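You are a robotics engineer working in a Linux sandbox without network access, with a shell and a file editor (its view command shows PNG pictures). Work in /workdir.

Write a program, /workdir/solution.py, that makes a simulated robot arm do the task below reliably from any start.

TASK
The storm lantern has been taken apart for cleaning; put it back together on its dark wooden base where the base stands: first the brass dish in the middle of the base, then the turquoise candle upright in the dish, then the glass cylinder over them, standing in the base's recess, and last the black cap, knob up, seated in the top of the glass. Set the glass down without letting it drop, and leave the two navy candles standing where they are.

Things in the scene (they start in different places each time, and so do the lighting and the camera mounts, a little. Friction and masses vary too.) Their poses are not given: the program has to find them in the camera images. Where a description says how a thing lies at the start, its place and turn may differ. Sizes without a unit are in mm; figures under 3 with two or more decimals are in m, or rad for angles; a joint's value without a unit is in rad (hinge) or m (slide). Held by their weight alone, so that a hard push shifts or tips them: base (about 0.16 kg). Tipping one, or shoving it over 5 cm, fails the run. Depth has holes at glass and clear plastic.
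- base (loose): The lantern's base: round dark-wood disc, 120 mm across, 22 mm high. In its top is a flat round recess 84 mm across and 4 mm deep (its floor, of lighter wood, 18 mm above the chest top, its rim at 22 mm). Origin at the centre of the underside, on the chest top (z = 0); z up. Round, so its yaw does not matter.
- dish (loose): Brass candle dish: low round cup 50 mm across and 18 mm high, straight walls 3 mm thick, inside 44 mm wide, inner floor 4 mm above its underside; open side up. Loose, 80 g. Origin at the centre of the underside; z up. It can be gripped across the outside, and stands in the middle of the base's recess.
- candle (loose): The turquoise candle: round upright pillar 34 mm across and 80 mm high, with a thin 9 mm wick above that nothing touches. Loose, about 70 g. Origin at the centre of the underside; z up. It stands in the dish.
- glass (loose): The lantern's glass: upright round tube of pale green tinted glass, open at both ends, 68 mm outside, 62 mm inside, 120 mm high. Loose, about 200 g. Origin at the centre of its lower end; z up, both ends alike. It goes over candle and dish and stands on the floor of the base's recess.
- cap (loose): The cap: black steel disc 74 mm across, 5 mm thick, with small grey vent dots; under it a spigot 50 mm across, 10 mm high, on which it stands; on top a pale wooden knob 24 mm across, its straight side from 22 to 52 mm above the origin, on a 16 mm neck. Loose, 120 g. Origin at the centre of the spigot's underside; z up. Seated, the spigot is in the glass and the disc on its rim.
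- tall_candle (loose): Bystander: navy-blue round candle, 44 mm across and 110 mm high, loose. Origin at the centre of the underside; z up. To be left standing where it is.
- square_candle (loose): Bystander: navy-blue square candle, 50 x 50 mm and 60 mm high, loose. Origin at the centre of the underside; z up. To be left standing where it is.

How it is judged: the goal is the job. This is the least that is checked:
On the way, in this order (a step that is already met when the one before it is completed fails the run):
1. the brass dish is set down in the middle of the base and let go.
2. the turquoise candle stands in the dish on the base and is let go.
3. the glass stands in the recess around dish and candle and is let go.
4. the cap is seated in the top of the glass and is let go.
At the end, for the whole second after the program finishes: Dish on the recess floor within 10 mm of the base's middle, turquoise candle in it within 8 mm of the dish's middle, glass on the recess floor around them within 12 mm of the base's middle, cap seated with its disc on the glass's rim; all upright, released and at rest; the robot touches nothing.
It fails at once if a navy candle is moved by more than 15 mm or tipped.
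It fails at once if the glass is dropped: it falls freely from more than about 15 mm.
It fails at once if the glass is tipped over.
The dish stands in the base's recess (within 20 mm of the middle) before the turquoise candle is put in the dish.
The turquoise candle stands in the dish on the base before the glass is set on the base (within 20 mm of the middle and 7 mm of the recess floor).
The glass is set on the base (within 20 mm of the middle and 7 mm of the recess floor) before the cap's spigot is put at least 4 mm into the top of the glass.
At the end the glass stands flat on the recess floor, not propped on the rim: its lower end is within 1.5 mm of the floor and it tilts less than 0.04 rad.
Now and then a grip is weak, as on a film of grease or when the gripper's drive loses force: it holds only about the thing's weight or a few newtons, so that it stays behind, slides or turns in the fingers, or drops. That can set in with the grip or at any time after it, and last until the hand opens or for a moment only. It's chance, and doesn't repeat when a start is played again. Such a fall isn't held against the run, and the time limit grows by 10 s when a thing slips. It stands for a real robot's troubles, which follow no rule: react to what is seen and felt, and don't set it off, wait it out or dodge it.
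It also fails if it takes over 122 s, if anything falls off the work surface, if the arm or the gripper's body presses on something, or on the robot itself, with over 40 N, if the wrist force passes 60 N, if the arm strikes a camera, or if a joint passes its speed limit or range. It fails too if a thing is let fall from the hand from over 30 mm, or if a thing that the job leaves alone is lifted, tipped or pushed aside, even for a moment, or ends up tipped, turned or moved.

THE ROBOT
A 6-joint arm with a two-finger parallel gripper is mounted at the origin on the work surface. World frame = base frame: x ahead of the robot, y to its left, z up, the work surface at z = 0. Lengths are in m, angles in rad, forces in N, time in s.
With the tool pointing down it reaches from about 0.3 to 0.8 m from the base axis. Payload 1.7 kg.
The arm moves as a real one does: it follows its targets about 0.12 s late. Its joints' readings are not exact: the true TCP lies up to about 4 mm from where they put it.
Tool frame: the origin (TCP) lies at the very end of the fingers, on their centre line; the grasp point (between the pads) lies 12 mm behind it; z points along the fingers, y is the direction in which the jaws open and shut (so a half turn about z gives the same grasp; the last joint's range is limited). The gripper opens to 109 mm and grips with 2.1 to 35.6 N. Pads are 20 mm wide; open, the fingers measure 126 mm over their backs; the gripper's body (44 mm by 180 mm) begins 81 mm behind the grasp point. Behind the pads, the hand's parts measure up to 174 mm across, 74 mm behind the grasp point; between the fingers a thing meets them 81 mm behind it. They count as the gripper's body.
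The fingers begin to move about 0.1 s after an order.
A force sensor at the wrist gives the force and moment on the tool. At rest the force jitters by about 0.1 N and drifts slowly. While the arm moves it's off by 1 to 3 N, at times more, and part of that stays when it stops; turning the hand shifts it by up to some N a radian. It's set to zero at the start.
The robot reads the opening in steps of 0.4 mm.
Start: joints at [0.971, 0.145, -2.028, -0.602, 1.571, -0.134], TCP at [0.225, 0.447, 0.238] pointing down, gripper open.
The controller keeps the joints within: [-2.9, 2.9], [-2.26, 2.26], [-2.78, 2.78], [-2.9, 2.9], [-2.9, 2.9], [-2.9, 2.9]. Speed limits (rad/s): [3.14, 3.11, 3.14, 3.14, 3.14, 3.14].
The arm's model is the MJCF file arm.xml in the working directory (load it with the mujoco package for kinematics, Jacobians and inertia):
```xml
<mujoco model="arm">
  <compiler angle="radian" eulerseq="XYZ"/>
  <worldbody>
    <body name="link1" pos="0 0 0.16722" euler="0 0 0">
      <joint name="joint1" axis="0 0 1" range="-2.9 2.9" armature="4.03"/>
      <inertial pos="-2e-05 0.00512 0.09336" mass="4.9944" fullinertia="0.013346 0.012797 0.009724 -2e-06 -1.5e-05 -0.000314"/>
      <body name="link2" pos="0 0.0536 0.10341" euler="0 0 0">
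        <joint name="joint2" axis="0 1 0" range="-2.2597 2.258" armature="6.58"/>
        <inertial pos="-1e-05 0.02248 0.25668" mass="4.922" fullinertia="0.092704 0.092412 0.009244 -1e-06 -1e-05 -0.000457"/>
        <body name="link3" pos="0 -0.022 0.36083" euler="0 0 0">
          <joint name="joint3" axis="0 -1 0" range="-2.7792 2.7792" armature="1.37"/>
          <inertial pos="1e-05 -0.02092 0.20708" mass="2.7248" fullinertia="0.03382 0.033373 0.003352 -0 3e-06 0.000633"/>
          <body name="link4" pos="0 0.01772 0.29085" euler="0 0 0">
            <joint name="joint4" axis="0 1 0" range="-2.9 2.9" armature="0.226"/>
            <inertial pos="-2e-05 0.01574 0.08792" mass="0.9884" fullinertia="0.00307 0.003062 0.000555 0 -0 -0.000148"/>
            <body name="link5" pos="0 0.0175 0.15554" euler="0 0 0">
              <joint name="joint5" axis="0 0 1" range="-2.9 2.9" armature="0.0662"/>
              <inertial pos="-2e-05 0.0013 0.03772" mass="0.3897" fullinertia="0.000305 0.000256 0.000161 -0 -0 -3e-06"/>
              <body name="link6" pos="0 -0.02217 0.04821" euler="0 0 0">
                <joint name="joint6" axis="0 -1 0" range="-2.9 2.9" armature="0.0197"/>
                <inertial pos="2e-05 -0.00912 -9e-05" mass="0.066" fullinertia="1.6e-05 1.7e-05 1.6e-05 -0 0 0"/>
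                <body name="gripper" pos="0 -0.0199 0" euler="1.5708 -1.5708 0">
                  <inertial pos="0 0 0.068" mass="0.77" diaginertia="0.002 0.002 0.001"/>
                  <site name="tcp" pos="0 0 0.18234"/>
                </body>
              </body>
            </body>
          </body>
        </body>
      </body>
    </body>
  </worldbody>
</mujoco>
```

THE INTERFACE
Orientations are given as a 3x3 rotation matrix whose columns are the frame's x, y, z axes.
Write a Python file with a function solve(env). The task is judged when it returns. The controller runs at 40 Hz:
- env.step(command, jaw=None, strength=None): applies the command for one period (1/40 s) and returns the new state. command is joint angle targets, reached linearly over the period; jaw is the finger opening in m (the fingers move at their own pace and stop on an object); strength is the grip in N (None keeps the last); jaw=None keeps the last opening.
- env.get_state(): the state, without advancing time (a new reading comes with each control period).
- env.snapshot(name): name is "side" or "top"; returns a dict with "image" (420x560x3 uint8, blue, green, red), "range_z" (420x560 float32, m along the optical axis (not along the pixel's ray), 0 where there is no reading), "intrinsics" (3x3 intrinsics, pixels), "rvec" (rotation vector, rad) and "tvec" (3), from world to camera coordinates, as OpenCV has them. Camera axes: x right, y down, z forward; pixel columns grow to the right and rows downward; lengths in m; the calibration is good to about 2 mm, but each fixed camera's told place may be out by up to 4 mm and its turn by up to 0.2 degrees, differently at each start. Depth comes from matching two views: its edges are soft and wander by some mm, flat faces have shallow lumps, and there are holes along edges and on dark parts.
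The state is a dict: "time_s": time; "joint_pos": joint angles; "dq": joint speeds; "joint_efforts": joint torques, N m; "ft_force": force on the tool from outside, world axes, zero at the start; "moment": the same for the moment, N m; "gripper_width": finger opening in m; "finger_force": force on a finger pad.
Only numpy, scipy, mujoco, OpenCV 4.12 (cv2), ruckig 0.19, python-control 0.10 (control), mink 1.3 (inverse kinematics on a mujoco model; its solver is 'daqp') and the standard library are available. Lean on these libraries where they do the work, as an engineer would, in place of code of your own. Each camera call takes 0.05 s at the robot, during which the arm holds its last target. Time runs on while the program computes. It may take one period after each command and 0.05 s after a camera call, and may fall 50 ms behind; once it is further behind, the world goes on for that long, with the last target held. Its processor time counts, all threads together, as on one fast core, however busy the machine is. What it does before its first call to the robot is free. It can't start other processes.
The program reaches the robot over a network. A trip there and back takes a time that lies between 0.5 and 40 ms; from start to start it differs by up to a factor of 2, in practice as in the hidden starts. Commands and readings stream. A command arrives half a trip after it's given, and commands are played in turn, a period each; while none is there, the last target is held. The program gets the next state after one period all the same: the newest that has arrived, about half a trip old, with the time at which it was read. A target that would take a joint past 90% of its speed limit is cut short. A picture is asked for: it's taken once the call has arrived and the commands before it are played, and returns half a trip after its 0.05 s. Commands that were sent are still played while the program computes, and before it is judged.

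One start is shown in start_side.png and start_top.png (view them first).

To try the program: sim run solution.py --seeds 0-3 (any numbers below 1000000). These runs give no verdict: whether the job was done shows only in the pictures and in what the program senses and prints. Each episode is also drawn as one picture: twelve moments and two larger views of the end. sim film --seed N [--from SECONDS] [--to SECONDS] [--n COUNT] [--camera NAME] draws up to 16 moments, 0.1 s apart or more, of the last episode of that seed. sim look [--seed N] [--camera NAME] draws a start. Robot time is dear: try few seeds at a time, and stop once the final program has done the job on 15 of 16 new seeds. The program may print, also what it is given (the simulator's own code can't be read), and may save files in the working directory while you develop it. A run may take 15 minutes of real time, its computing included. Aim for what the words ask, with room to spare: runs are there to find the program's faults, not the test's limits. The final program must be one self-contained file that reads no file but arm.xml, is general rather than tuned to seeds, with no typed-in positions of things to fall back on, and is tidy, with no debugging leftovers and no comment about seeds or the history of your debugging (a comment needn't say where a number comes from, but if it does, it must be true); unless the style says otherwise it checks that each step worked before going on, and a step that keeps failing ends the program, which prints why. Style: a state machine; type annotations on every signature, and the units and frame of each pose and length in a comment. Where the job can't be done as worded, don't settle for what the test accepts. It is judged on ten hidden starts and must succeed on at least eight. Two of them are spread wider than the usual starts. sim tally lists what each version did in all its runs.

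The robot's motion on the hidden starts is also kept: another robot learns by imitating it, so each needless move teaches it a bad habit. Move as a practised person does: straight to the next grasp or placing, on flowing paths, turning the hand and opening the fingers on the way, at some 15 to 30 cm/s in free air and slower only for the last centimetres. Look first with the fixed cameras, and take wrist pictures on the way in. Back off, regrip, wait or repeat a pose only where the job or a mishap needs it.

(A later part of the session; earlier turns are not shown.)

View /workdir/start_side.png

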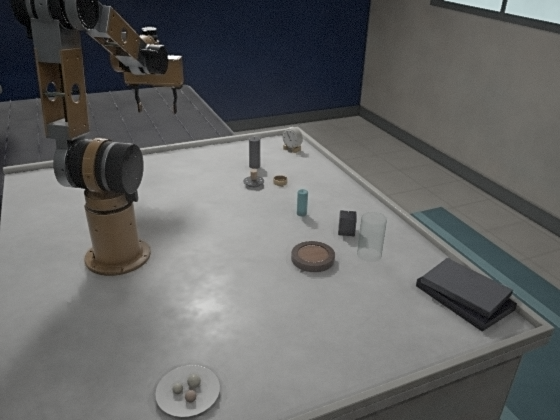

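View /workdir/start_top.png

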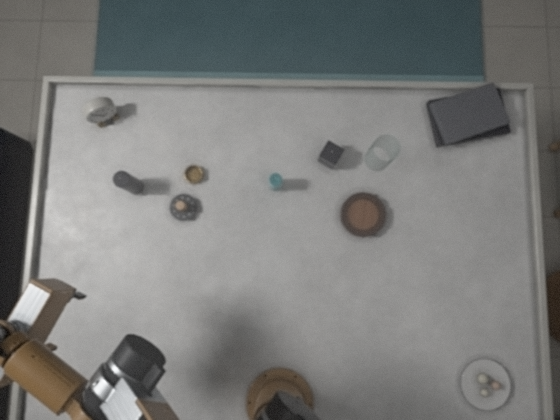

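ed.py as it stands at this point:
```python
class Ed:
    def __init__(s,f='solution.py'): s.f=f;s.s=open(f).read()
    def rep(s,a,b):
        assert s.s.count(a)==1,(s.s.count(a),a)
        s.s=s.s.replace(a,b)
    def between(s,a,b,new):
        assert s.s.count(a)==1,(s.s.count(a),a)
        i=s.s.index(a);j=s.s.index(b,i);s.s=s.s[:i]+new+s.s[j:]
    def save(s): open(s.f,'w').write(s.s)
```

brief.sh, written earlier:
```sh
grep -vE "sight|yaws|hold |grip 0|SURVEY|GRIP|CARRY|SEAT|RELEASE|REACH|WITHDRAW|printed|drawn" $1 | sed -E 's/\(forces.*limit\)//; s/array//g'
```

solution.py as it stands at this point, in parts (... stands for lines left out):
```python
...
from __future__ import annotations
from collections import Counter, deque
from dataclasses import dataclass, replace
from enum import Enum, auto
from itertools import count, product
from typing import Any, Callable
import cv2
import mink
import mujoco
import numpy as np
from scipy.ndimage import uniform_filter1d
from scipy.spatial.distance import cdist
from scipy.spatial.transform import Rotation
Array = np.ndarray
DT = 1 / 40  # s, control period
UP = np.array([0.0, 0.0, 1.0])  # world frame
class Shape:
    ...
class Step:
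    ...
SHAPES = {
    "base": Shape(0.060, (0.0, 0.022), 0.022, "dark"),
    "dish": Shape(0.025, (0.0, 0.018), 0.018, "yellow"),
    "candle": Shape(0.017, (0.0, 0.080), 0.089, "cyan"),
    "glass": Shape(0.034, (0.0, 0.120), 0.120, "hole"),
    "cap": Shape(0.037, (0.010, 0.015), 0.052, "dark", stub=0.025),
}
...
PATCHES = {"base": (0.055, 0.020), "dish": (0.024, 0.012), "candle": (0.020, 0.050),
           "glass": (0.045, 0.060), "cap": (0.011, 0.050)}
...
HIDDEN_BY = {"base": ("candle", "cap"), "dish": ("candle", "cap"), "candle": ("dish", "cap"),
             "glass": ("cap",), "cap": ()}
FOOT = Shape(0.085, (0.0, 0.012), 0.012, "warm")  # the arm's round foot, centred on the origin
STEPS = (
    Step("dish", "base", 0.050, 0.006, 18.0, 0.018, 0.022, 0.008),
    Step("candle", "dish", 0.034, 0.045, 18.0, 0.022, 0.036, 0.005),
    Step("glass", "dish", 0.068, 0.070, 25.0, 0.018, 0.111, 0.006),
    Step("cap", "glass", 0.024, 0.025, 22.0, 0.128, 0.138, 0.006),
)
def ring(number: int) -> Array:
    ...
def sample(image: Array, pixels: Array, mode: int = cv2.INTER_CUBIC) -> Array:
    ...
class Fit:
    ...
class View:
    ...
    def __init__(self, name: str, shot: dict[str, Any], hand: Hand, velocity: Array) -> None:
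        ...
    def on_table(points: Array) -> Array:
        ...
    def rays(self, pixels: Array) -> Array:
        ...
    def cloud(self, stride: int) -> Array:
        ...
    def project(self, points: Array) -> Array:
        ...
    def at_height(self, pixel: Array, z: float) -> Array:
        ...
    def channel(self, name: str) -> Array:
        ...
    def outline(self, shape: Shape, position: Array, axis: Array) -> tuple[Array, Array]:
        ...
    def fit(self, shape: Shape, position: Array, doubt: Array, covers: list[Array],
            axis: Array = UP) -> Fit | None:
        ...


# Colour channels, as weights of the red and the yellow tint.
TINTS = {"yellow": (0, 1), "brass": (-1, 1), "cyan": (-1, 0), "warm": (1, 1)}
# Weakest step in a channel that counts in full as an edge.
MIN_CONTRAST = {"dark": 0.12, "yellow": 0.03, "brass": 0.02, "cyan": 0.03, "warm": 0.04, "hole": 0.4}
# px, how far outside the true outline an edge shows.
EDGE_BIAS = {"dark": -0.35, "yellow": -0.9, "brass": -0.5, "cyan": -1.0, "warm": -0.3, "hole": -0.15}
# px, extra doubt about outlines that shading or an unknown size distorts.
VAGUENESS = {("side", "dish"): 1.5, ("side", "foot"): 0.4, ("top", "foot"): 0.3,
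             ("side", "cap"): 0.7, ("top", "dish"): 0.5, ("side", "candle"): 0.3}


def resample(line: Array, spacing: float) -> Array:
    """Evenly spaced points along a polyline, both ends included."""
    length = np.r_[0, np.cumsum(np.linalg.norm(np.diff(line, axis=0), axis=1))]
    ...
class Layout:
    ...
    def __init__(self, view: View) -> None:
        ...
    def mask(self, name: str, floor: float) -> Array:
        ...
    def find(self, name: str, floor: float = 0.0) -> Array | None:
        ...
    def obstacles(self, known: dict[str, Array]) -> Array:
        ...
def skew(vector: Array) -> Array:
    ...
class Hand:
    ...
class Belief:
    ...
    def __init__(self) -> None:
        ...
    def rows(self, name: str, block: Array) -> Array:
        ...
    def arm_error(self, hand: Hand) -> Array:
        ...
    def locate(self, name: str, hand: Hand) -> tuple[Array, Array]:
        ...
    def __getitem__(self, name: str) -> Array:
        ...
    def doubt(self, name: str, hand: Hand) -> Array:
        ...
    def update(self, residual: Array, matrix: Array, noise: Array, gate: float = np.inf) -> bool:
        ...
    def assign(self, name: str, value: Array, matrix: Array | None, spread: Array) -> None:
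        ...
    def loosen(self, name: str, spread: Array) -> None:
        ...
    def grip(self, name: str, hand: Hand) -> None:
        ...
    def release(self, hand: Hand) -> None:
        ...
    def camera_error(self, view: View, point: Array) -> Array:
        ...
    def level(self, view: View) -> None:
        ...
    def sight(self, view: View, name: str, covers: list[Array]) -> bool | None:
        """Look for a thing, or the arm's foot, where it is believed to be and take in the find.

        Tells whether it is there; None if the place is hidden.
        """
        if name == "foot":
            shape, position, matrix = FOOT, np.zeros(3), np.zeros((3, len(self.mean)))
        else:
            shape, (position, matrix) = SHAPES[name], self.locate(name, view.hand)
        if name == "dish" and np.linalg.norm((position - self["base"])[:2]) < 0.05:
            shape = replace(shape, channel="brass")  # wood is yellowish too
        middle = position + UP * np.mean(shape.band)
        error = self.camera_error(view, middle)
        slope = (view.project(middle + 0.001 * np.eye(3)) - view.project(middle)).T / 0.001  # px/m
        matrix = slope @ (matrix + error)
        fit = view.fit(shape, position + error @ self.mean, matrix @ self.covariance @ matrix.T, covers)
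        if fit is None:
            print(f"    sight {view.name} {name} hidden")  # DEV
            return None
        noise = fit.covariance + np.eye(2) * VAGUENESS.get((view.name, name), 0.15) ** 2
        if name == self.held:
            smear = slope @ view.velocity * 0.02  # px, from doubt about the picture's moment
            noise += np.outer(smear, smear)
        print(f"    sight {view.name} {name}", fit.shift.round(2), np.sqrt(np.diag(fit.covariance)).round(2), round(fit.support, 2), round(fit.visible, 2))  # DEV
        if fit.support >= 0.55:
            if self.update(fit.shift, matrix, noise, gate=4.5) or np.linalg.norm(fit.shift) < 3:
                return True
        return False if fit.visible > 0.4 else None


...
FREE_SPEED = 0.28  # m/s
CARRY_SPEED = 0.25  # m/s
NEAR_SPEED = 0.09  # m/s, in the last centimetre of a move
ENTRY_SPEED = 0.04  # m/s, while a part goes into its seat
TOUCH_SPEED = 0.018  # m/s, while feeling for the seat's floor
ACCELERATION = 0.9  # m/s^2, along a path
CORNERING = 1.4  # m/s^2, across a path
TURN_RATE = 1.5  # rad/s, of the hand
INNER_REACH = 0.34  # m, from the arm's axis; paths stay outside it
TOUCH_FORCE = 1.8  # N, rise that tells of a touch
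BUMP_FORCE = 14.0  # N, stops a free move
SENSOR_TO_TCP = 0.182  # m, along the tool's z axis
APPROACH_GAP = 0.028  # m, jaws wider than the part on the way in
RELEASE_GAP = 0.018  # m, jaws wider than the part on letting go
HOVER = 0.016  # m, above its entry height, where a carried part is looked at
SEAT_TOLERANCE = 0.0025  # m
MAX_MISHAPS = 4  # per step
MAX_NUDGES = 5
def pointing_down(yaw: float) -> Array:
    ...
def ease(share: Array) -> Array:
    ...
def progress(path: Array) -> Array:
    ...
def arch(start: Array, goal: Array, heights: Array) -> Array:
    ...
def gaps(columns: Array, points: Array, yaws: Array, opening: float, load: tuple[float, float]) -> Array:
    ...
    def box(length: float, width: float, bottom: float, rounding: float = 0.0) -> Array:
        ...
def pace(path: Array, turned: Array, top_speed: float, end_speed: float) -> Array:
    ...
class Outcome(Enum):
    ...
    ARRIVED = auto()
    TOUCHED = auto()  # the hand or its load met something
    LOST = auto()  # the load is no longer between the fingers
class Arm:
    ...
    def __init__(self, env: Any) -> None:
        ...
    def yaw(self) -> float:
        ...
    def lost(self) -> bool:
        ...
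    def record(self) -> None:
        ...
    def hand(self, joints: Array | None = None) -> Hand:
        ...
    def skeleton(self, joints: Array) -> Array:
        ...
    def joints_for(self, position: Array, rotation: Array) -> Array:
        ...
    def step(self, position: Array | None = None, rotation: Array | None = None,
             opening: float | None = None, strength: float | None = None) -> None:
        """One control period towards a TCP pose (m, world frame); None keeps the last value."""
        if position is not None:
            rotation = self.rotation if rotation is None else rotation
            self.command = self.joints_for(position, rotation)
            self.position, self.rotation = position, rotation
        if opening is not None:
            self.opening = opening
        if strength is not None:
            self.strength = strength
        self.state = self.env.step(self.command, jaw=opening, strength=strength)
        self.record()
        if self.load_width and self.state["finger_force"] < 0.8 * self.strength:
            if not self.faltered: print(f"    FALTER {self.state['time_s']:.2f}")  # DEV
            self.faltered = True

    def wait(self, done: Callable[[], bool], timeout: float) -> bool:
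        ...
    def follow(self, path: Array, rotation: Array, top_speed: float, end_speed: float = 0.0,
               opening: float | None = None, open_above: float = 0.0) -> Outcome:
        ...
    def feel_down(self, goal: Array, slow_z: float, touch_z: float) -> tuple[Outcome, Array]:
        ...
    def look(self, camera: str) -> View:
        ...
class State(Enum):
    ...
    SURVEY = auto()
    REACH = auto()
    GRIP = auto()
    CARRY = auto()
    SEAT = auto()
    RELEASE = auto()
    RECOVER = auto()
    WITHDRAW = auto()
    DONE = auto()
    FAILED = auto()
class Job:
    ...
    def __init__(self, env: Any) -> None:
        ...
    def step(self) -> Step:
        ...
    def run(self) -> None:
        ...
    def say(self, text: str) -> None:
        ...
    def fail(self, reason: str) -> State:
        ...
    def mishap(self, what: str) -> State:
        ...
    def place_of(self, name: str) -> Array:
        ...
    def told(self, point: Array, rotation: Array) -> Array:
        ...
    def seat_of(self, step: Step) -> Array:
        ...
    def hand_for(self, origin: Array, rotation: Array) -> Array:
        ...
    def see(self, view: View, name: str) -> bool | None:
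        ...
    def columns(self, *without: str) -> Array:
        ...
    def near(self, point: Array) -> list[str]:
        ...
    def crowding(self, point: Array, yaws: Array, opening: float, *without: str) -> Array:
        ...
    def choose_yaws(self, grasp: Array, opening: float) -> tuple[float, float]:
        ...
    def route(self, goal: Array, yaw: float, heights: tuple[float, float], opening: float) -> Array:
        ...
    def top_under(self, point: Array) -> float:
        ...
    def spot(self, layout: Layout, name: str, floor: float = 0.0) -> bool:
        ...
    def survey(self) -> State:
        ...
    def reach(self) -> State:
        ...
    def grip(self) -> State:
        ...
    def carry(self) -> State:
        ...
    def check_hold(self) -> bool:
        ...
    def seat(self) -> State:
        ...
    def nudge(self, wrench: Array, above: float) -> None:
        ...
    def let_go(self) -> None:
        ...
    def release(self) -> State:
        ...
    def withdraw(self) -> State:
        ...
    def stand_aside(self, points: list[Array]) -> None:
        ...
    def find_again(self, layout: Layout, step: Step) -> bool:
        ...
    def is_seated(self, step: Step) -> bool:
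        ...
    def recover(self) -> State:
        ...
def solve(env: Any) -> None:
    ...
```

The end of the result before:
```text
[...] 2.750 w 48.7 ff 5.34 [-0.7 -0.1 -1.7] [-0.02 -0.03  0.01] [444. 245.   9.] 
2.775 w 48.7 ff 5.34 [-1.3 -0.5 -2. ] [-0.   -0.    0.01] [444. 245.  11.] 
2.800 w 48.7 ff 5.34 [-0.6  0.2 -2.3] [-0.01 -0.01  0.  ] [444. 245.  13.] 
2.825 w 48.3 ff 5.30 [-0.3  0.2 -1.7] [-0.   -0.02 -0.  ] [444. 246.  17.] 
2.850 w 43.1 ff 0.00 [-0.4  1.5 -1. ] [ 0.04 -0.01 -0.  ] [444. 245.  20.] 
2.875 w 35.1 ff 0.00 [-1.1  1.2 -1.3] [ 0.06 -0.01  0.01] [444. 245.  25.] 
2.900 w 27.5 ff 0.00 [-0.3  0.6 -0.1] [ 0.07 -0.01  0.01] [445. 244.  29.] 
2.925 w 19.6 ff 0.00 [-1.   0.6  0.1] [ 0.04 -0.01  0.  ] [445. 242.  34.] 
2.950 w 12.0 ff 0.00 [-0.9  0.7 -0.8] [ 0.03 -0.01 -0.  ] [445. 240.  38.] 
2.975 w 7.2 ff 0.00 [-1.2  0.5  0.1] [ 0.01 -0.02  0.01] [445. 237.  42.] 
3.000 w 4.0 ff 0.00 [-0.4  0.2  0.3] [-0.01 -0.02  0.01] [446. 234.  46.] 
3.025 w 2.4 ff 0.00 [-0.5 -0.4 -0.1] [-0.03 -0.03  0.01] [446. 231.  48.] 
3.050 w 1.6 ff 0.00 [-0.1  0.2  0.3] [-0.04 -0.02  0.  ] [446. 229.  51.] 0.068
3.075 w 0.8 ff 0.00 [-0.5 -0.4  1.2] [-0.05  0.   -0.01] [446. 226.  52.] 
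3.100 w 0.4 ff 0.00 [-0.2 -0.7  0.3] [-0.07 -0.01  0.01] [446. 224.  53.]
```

```bash
cd /workdir; python - <<'E'
from ed import Ed
e=Ed()
e.rep("fit.support >= 0.55","fit.support >= 0.6")
e.rep('("side", "dish"): 1.5','("side", "dish"): 1.0')
e.rep('"yellow": -0.9, "brass": -0.5, "cyan": -1.0, "warm": -0.3','"yellow": -1.2, "brass": -0.3, "cyan": -1.25, "warm": -0.5')
e.rep('''        if strength is not None:
            self.strength = strength
        self.state = self.env.step(self.command, jaw=opening, strength=strength)
''','''        if strength is not None:
            self.strength = strength
        squeeze = MAX_STRENGTH if self.load_width and self.faltered else strength
        self.state = self.env.step(self.command, jaw=opening, strength=squeeze)
''')
e.rep("TOUCH_FORCE =","MAX_STRENGTH = 35.0  # N, the answer to a grip that is felt to weaken\nTOUCH_FORCE =")
e.save()
E
cat > inj_tail.py <<'E'

import random
_carry=Job.carry
def _c(self):
    part=self.step.part
    if part in DROP:
        t=DROP.pop(part);env=self.arm.env;orig=env.step;t0=self.arm.state['time_s']+t;w=self.step.width;st={'k':0}
        def step(c,jaw=None,strength=None):
            if env.get_state()['time_s']>t0:
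                st['k']+=1
                if st['k']==1: jaw=w+0.004;print('INJECT',part,self.arm.hand().position)
                if st['k']==9: jaw=0.0;env.step=orig
            return orig(c,jaw=jaw,strength=strength)
        env.step=step
    return _carry(self)
Job.carry=_c
E
cat > inj.sh <<'E'
#!/bin/bash
(cat solution.py; echo "DROP=$2"; cat inj_tail.py dev_tail.py) > inj_$1.py; sim run inj_$1.py --seeds $1 > out_i$1.txt 2>&1; bash brief.sh out_i$1.txt; grep drawn out_i$1.txt
E
chmod +x inj.sh; ./inj.sh 2-4 "{'dish':0.9,'candle':1.0}"; ./inj.sh 8-9 "{'glass':1.0}"
```

```text
seed 2: ran (41.63 s, 0.22 s of it while the program computed)
  peaks : {'wrist_N': 8.02, 'joint_speed': 0.6}
    INJECT dish [ 0.5047 -0.1615  0.1147]
        FALTER 5.08
    [  5.53 s] the dish slipped out of the fingers
    5.53 RECOVER dish
        seat TOUCHED above -0.0 doubt 1.6 [-1.7833 -0.8108  8.4023 -0.0533  0.3429  0.0092] [ 0.7122 -0.0655 -0.0027]
    [ 13.38 s] the dish is set down, 0.7 mm from the middle of the base
    INJECT candle [0.4623 0.0259 0.1295]
        FALTER 17.27
    [ 17.72 s] the candle slipped out of the fingers
    17.72 RECOVER candle
        seat TOUCHED above -0.4 doubt 1.4 [-1.6719 -1.1296  9.3757 -0.2978  0.3629  0.0021] [ 0.79    0.2976 -0.3988]
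    [ 25.13 s] the candle is set down, 1.0 mm from the middle of the dish
        seat TOUCHED above -0.2 doubt 15.1 [-1.055  -0.2255  6.9057 -0.2591  0.2076 -0.0135] [ 0.6251  0.2624 -0.2401]
    [ 32.14 s] the glass is set down, 1.2 mm from the middle of the dish
        seat TOUCHED above -0.2 doubt 1.4 [-0.6859 -0.4223  4.9146 -0.0227  0.1153 -0.0107] [ 0.6662  0.2608 -0.2061]
    [ 39.52 s] the cap is set down, 0.8 mm from the middle of the glass
    [ 40.33 s] the lantern is assembled
    {'base': ([0., 0., 0.]), 'dish': ([ 2.9664,  4.0293, 18.038 ]), 'candle': ([ 2.8815,  5.2692, 21.8721]), 'glass': ([ 3.0926,  3.7782, 18.0723]), 'cap': ([  3.9526,   4.0152, 127.9756])} [ 0.5079  0.2795 -0.    ]
    LOG logs/1799216952273011894.pkl
seed 3: ran (21.12 s, 0.23 s of it while the program computed)
  peaks : {'wrist_N': 10.08, 'joint_speed': 0.28}
    INJECT dish [ 0.5801 -0.2546  0.0962]
        FALTER 5.47
    [  5.92 s] the dish slipped out of the fingers
    5.92 RECOVER dish
        seat TOUCHED above -0.1 doubt 1.5 [-2.7363  0.6026 11.6346  0.1977  0.6051  0.0078] [ 0.2366  0.3186 -0.0752]
    [ 12.61 s] the dish is set down, 0.4 mm from the middle of the base
    INJECT candle [0.5161 0.3423 0.1961]
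        FALTER 16.96
    [ 17.41 s] the candle slipped out of the fingers
    17.41 RECOVER candle
    [ 19.74 s] giving up: cannot find the candle standing upright
    LOG logs/1799216902325880992.pkl
seed 4: ran (49.38 s, 0.33 s of it while the program computed)
  peaks : {'wrist_N': 10.4, 'joint_speed': 0.34}
    INJECT dish [0.618  0.042  0.0631]
        FALTER 4.84
    [  5.29 s] the dish slipped out of the fingers
    5.29 RECOVER dish
        FALTER 9.88
        FALTER 11.58
        seat TOUCHED above 2.5 doubt 3.5 [-0.6058 -0.1359  1.8705  0.0163  0.0459  0.001 ] [-0.6433  0.0814  2.5111]
    [ 12.73 s] the dish is set down, 0.8 mm from the middle of the base
    INJECT candle [ 0.5897 -0.2799  0.1544]
        FALTER 17.79
    [ 18.24 s] the candle slipped out of the fingers
    18.24 RECOVER candle
    [ 25.48 s] the fingers did not shut on the candle as they should
    25.48 RECOVER candle
    [ 32.98 s] the fingers did not shut on the candle as they should
    32.98 RECOVER candle
    [ 40.52 s] the fingers did not shut on the candle as they should
    40.52 RECOVER candle
    [ 48.08 s] giving up: the fingers did not shut on the candle as they should, and the candle step keeps failing
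    LOG logs/1799216947281711470.pkl
3 run
seed 2 drawn, picture: /workdir/pics/film_28_2.png
seed 3 drawn, picture: /workdir/pics/film_28_3.png
seed 4 drawn, picture: /workdir/pics/film_28_4.png
seed 8: ran (18.97 s, 0.17 s of it while the program computed)
  peaks : {'wrist_N': 6.51, 'joint_speed': 0.3}
        seat TOUCHED above 0.1 doubt 1.5 [-2.1449 -0.35    7.1692 -0.0213  0.3359 -0.0049] [0.589  0.0759 0.1199]
    [  5.22 s] the dish is set down, 0.6 mm from the middle of the base
        seat TOUCHED above 0.5 doubt 1.6 [-2.6601 -0.1646  7.7905 -0.0228  0.4418  0.0063] [0.7512 0.0788 0.5478]
    [ 10.33 s] the candle is set down, 0.9 mm from the middle of the dish
    INJECT glass [ 0.43   -0.1837  0.1744]
        FALTER 14.74
    [ 15.19 s] the glass slipped out of the fingers
    15.19 RECOVER glass
    [ 17.62 s] giving up: cannot find the glass standing upright
    LOG logs/1799216992447799660.pkl
seed 9: ran (36.26 s, 0.14 s of it while the program computed)
  peaks : {'wrist_N': 11.63, 'joint_speed': 0.5}
        seat TOUCHED above -0.0 doubt 1.5 [-2.2165 -0.48   10.8927 -0.1433  0.4076  0.0021] [ 0.1217  0.0348 -0.0323]
    [  6.66 s] the dish is set down, 0.8 mm from the middle of the base
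        seat TOUCHED above 0.4 doubt 1.5 [-1.6764 -1.0216  8.825  -0.1566  0.412   0.0075] [0.8116 0.2428 0.4457]
    [ 14.52 s] the candle is set down, 1.0 mm from the middle of the dish
    INJECT glass [ 0.334  -0.2535  0.1741]
        FALTER 19.27
    [ 19.73 s] the glass slipped out of the fingers
    19.73 RECOVER glass
        seat TOUCHED above 0.4 doubt 1.3 [-1.3934 -0.2245  6.7402  0.0073  0.1544  0.0134] [0.5298 0.2131 0.4268]
    [ 28.12 s] the glass is set down, 1.6 mm from the middle of the dish
        seat TOUCHED above -0.5 doubt 8.3 [-0.3366 -0.3006  5.5618 -0.0556  0.1401  0.0036] [ 0.6992  0.2669 -0.5257]
    [ 34.15 s] the cap is set down, 3.2 mm from the middle of the glass
    [ 34.96 s] the lantern is assembled
    {'base': ([0., 0., 0.]), 'dish': ([-2.4733,  0.2267, 18.039 ]), 'candle': ([-0.4303,  1.4949, 21.8718]), 'glass': ([-0.8558,  0.5191, 18.0736]), 'cap': ([  2.6135,  -1.1495, 127.9749])} [0.4457 0.2051 0.    ]
    LOG logs/1799217026984545968.pkl
2 run
seed 8 drawn, picture: /workdir/pics/film_30_8.png
seed 9 drawn, picture: /workdir/pics/film_30_9.png
```

```bash
cd /workdir; cat > v5.py <<'E'
import pickle,sys,numpy as np,cv2
R=[]
for f in sys.argv[1:]:
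    log,shots=pickle.load(open(f,'rb'))
    k=[i for i in range(2,len(shots)-1) if shots[i][0]=='top' and shots[i+1][0]=='side' and shots[i+1][1]==shots[i][1]][-1]
    R.append(np.hstack([cv2.resize(shots[k][4]['image'][70:310,20:540],None,fx=2,fy=2,interpolation=cv2.INTER_CUBIC),cv2.resize(shots[k+1][4]['image'][110:350,150:500],None,fx=2,fy=2,interpolation=cv2.INTER_CUBIC)]))
cv2.imwrite('b.png',np.vstack(R))
E
python v5.py logs/1799216902325880992.pkl logs/1799216947281711470.pkl logs/1799216992447799660.pkl; grep -A14 "23.*REACH\|25.13" out_i2-4.txt | head -60; grep -A16 "28.12 s" out_i8-9.txt
```

View /workdir/b.png

View /workdir/pics/film_28_2.png

```text
    [ 25.13 s] the candle is set down, 1.0 mm from the middle of the dish
    25.13 REACH glass
        yaws [-91.6883 -91.6883] 0.0
        sight top candle [-0.39  0.64] [0.3  0.25] 0.97 1.0
    26.83 GRIP glass
        grip 0.068229 25.001320691080196 [0.1349 0.6627 1.394 ]
        sight side glass [-0.01 -0.03] [0.18 0.33] 0.92 0.66
    27.24 CARRY glass
        sight side glass [ 0.33 -0.41] [0.19 0.33] 0.55 0.83
        sight side glass [ 0.33 -0.41] [0.19 0.33] 0.55 0.83
        hold [ 0.0113 -0.0023 71.5624] arm [-0.0157  1.237   0.6189] [-0.0088 -0.0037 -0.1171]
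    28.89 SEAT glass
        seat TOUCHED above -0.2 doubt 15.1 [-1.055  -0.2255  6.9057 -0.2591  0.2076 -0.0135] [ 0.6251  0.2624 -0.2401]
    31.92 RELEASE glass
        sight side glass [ 0.08 -0.15] [0.16 0.32] 0.99 0.69
    [ 32.14 s] the glass is set down, 1.2 mm from the middle of the dish
    [ 28.12 s] the glass is set down, 1.6 mm from the middle of the dish
    28.12 REACH cap
        yaws [-126.6879 -126.6879] 0.0
        sight top glass [-0.03 -0.04] [0.16 0.15] 1.0 1.0
    30.22 GRIP cap
        grip 0.023541 22.00035274028778 [ 0.3876 -0.4105  1.1249]
        sight side cap [-0.31  0.57] [0.3  0.29] 0.87 0.8
    30.62 CARRY cap
        sight side cap [0.87 0.19] [0.5  0.56] 0.59 0.77
        sight side cap [0.87 0.19] [0.5  0.56] 0.59 0.77
        hold [-0.7173  0.0135 26.1546] arm [0.2913 1.7564 0.3265] [-0.0406  0.0207 -0.0602]
    32.48 SEAT cap
        seat TOUCHED above -0.5 doubt 8.3 [-0.3366 -0.3006  5.5618 -0.0556  0.1401  0.0036] [ 0.6992  0.2669 -0.5257]
    33.92 RELEASE cap
        sight side cap [1.47 0.44] [0.51 0.5 ] 0.71 0.75
    [ 34.15 s] the cap is set down, 3.2 mm from the middle of the glass
    34.15 WITHDRAW cap
```

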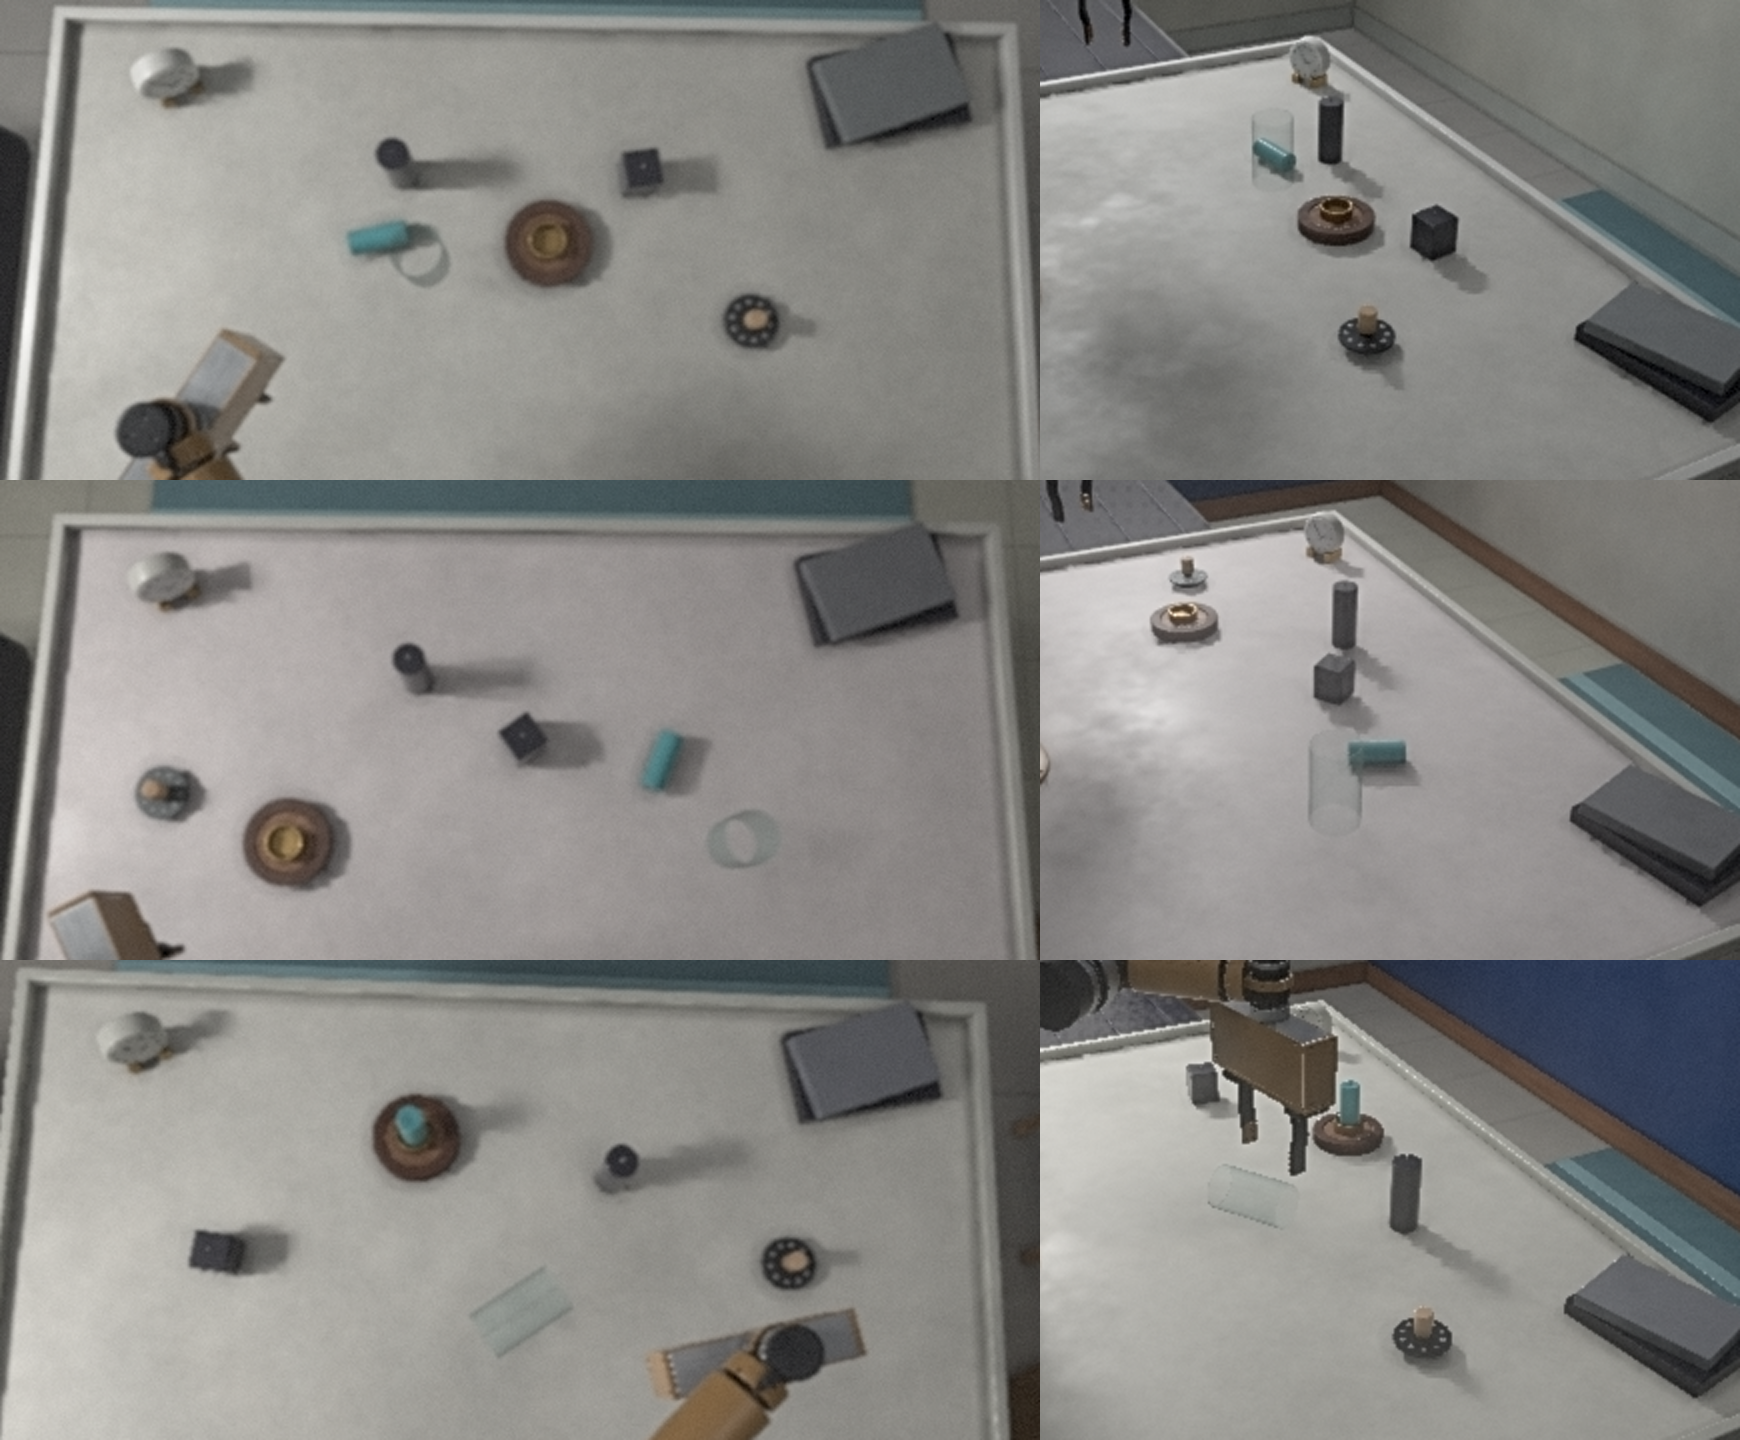

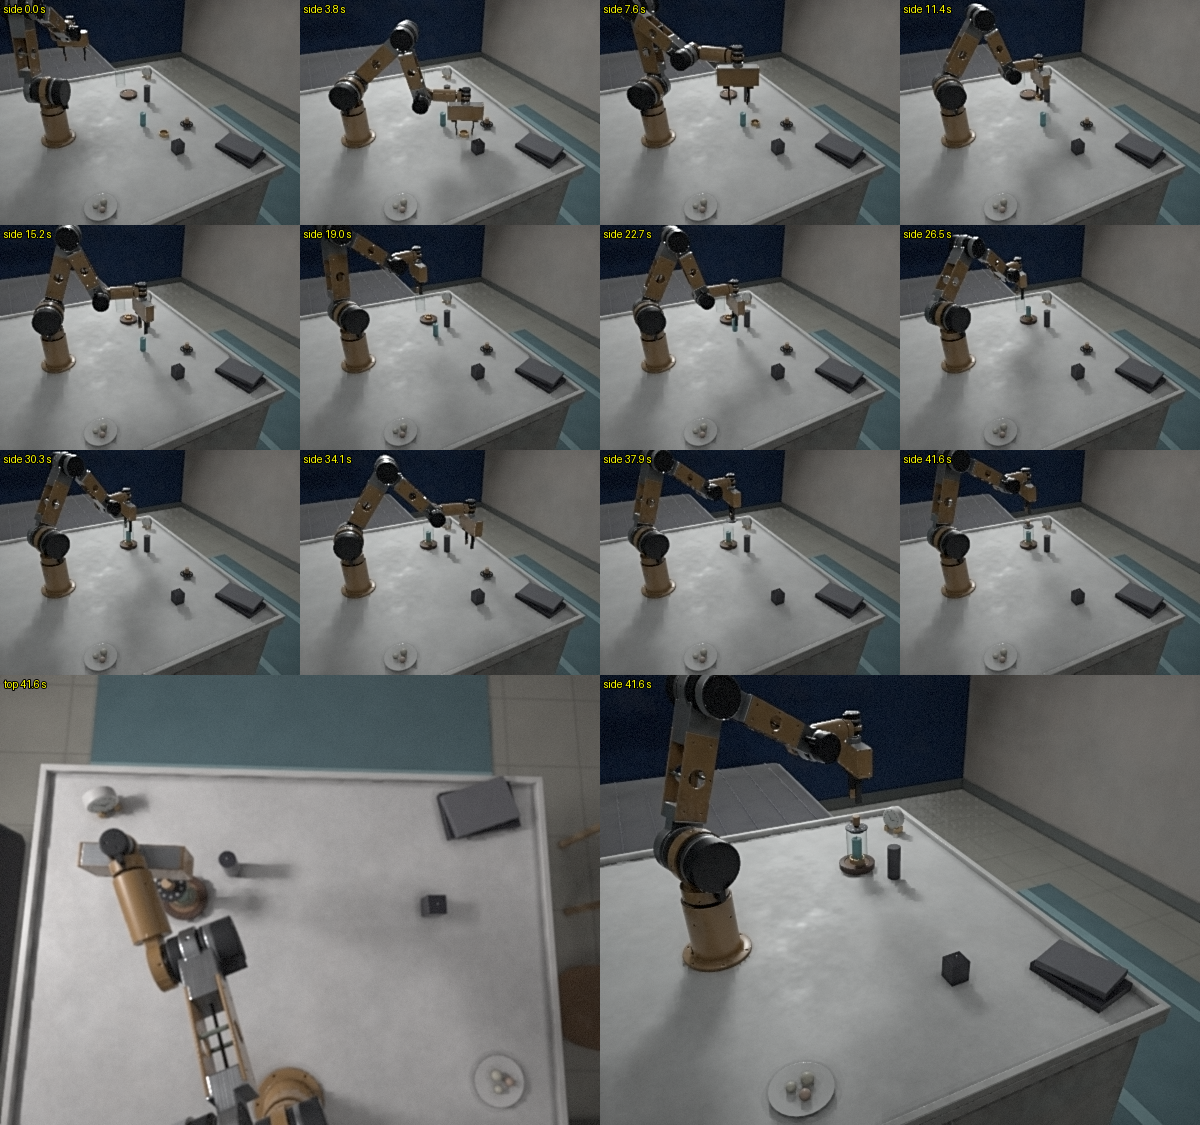

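```bash
cd /workdir; cat > v6.py <<'E'
import pickle,sys,numpy as np,cv2
from solution import *
R=[]
for f in sys.argv[1:]:
    log,shots=pickle.load(open(f,'rb'))
    ks=[i for i in range(2,len(shots)-1) if shots[i][0]=='top' and shots[i+1][0]=='side' and shots[i+1][1]==shots[i][1]]
    k=ks[-1]
    v=View('top',shots[k][4],None,None);L=Layout(v);m=L.mask('candle',0);p=v.at_height(np.argwhere(m).mean(0)[::-1],.017);row=[]
    for kk in(k,k+1):
        v=View('x',shots[kk][4],None,None);u=v.project(p).astype(int);c=shots[kk][4]['image'][u[1]-26:u[1]+26,u[0]-26:u[0]+26]
        row.append(cv2.resize(np.clip(c*1.8-70,0,255).astype('u1'),None,fx=9,fy=9,interpolation=cv2.INTER_CUBIC))
    d=shots[0];row2=[]
    for kk in(0,1):
        v=View('x',shots[kk][4],None,None)
        if kk==0: p=Layout(v).find('candle')+UP*.06
        u=v.project(p).astype(int);c=shots[kk][4]['image'][u[1]-26:u[1]+26,u[0]-26:u[0]+26]
        row.append(cv2.resize(np.clip(c*1.8-70,0,255).astype('u1'),None,fx=9,fy=9,interpolation=cv2.INTER_CUBIC))
    R.append(np.hstack(row))
cv2.imwrite('b.png',np.vstack(R))
E
python v6.py logs/1799216902325880992.pkl logs/1799216947281711470.pkl
```

View /workdir/b.png

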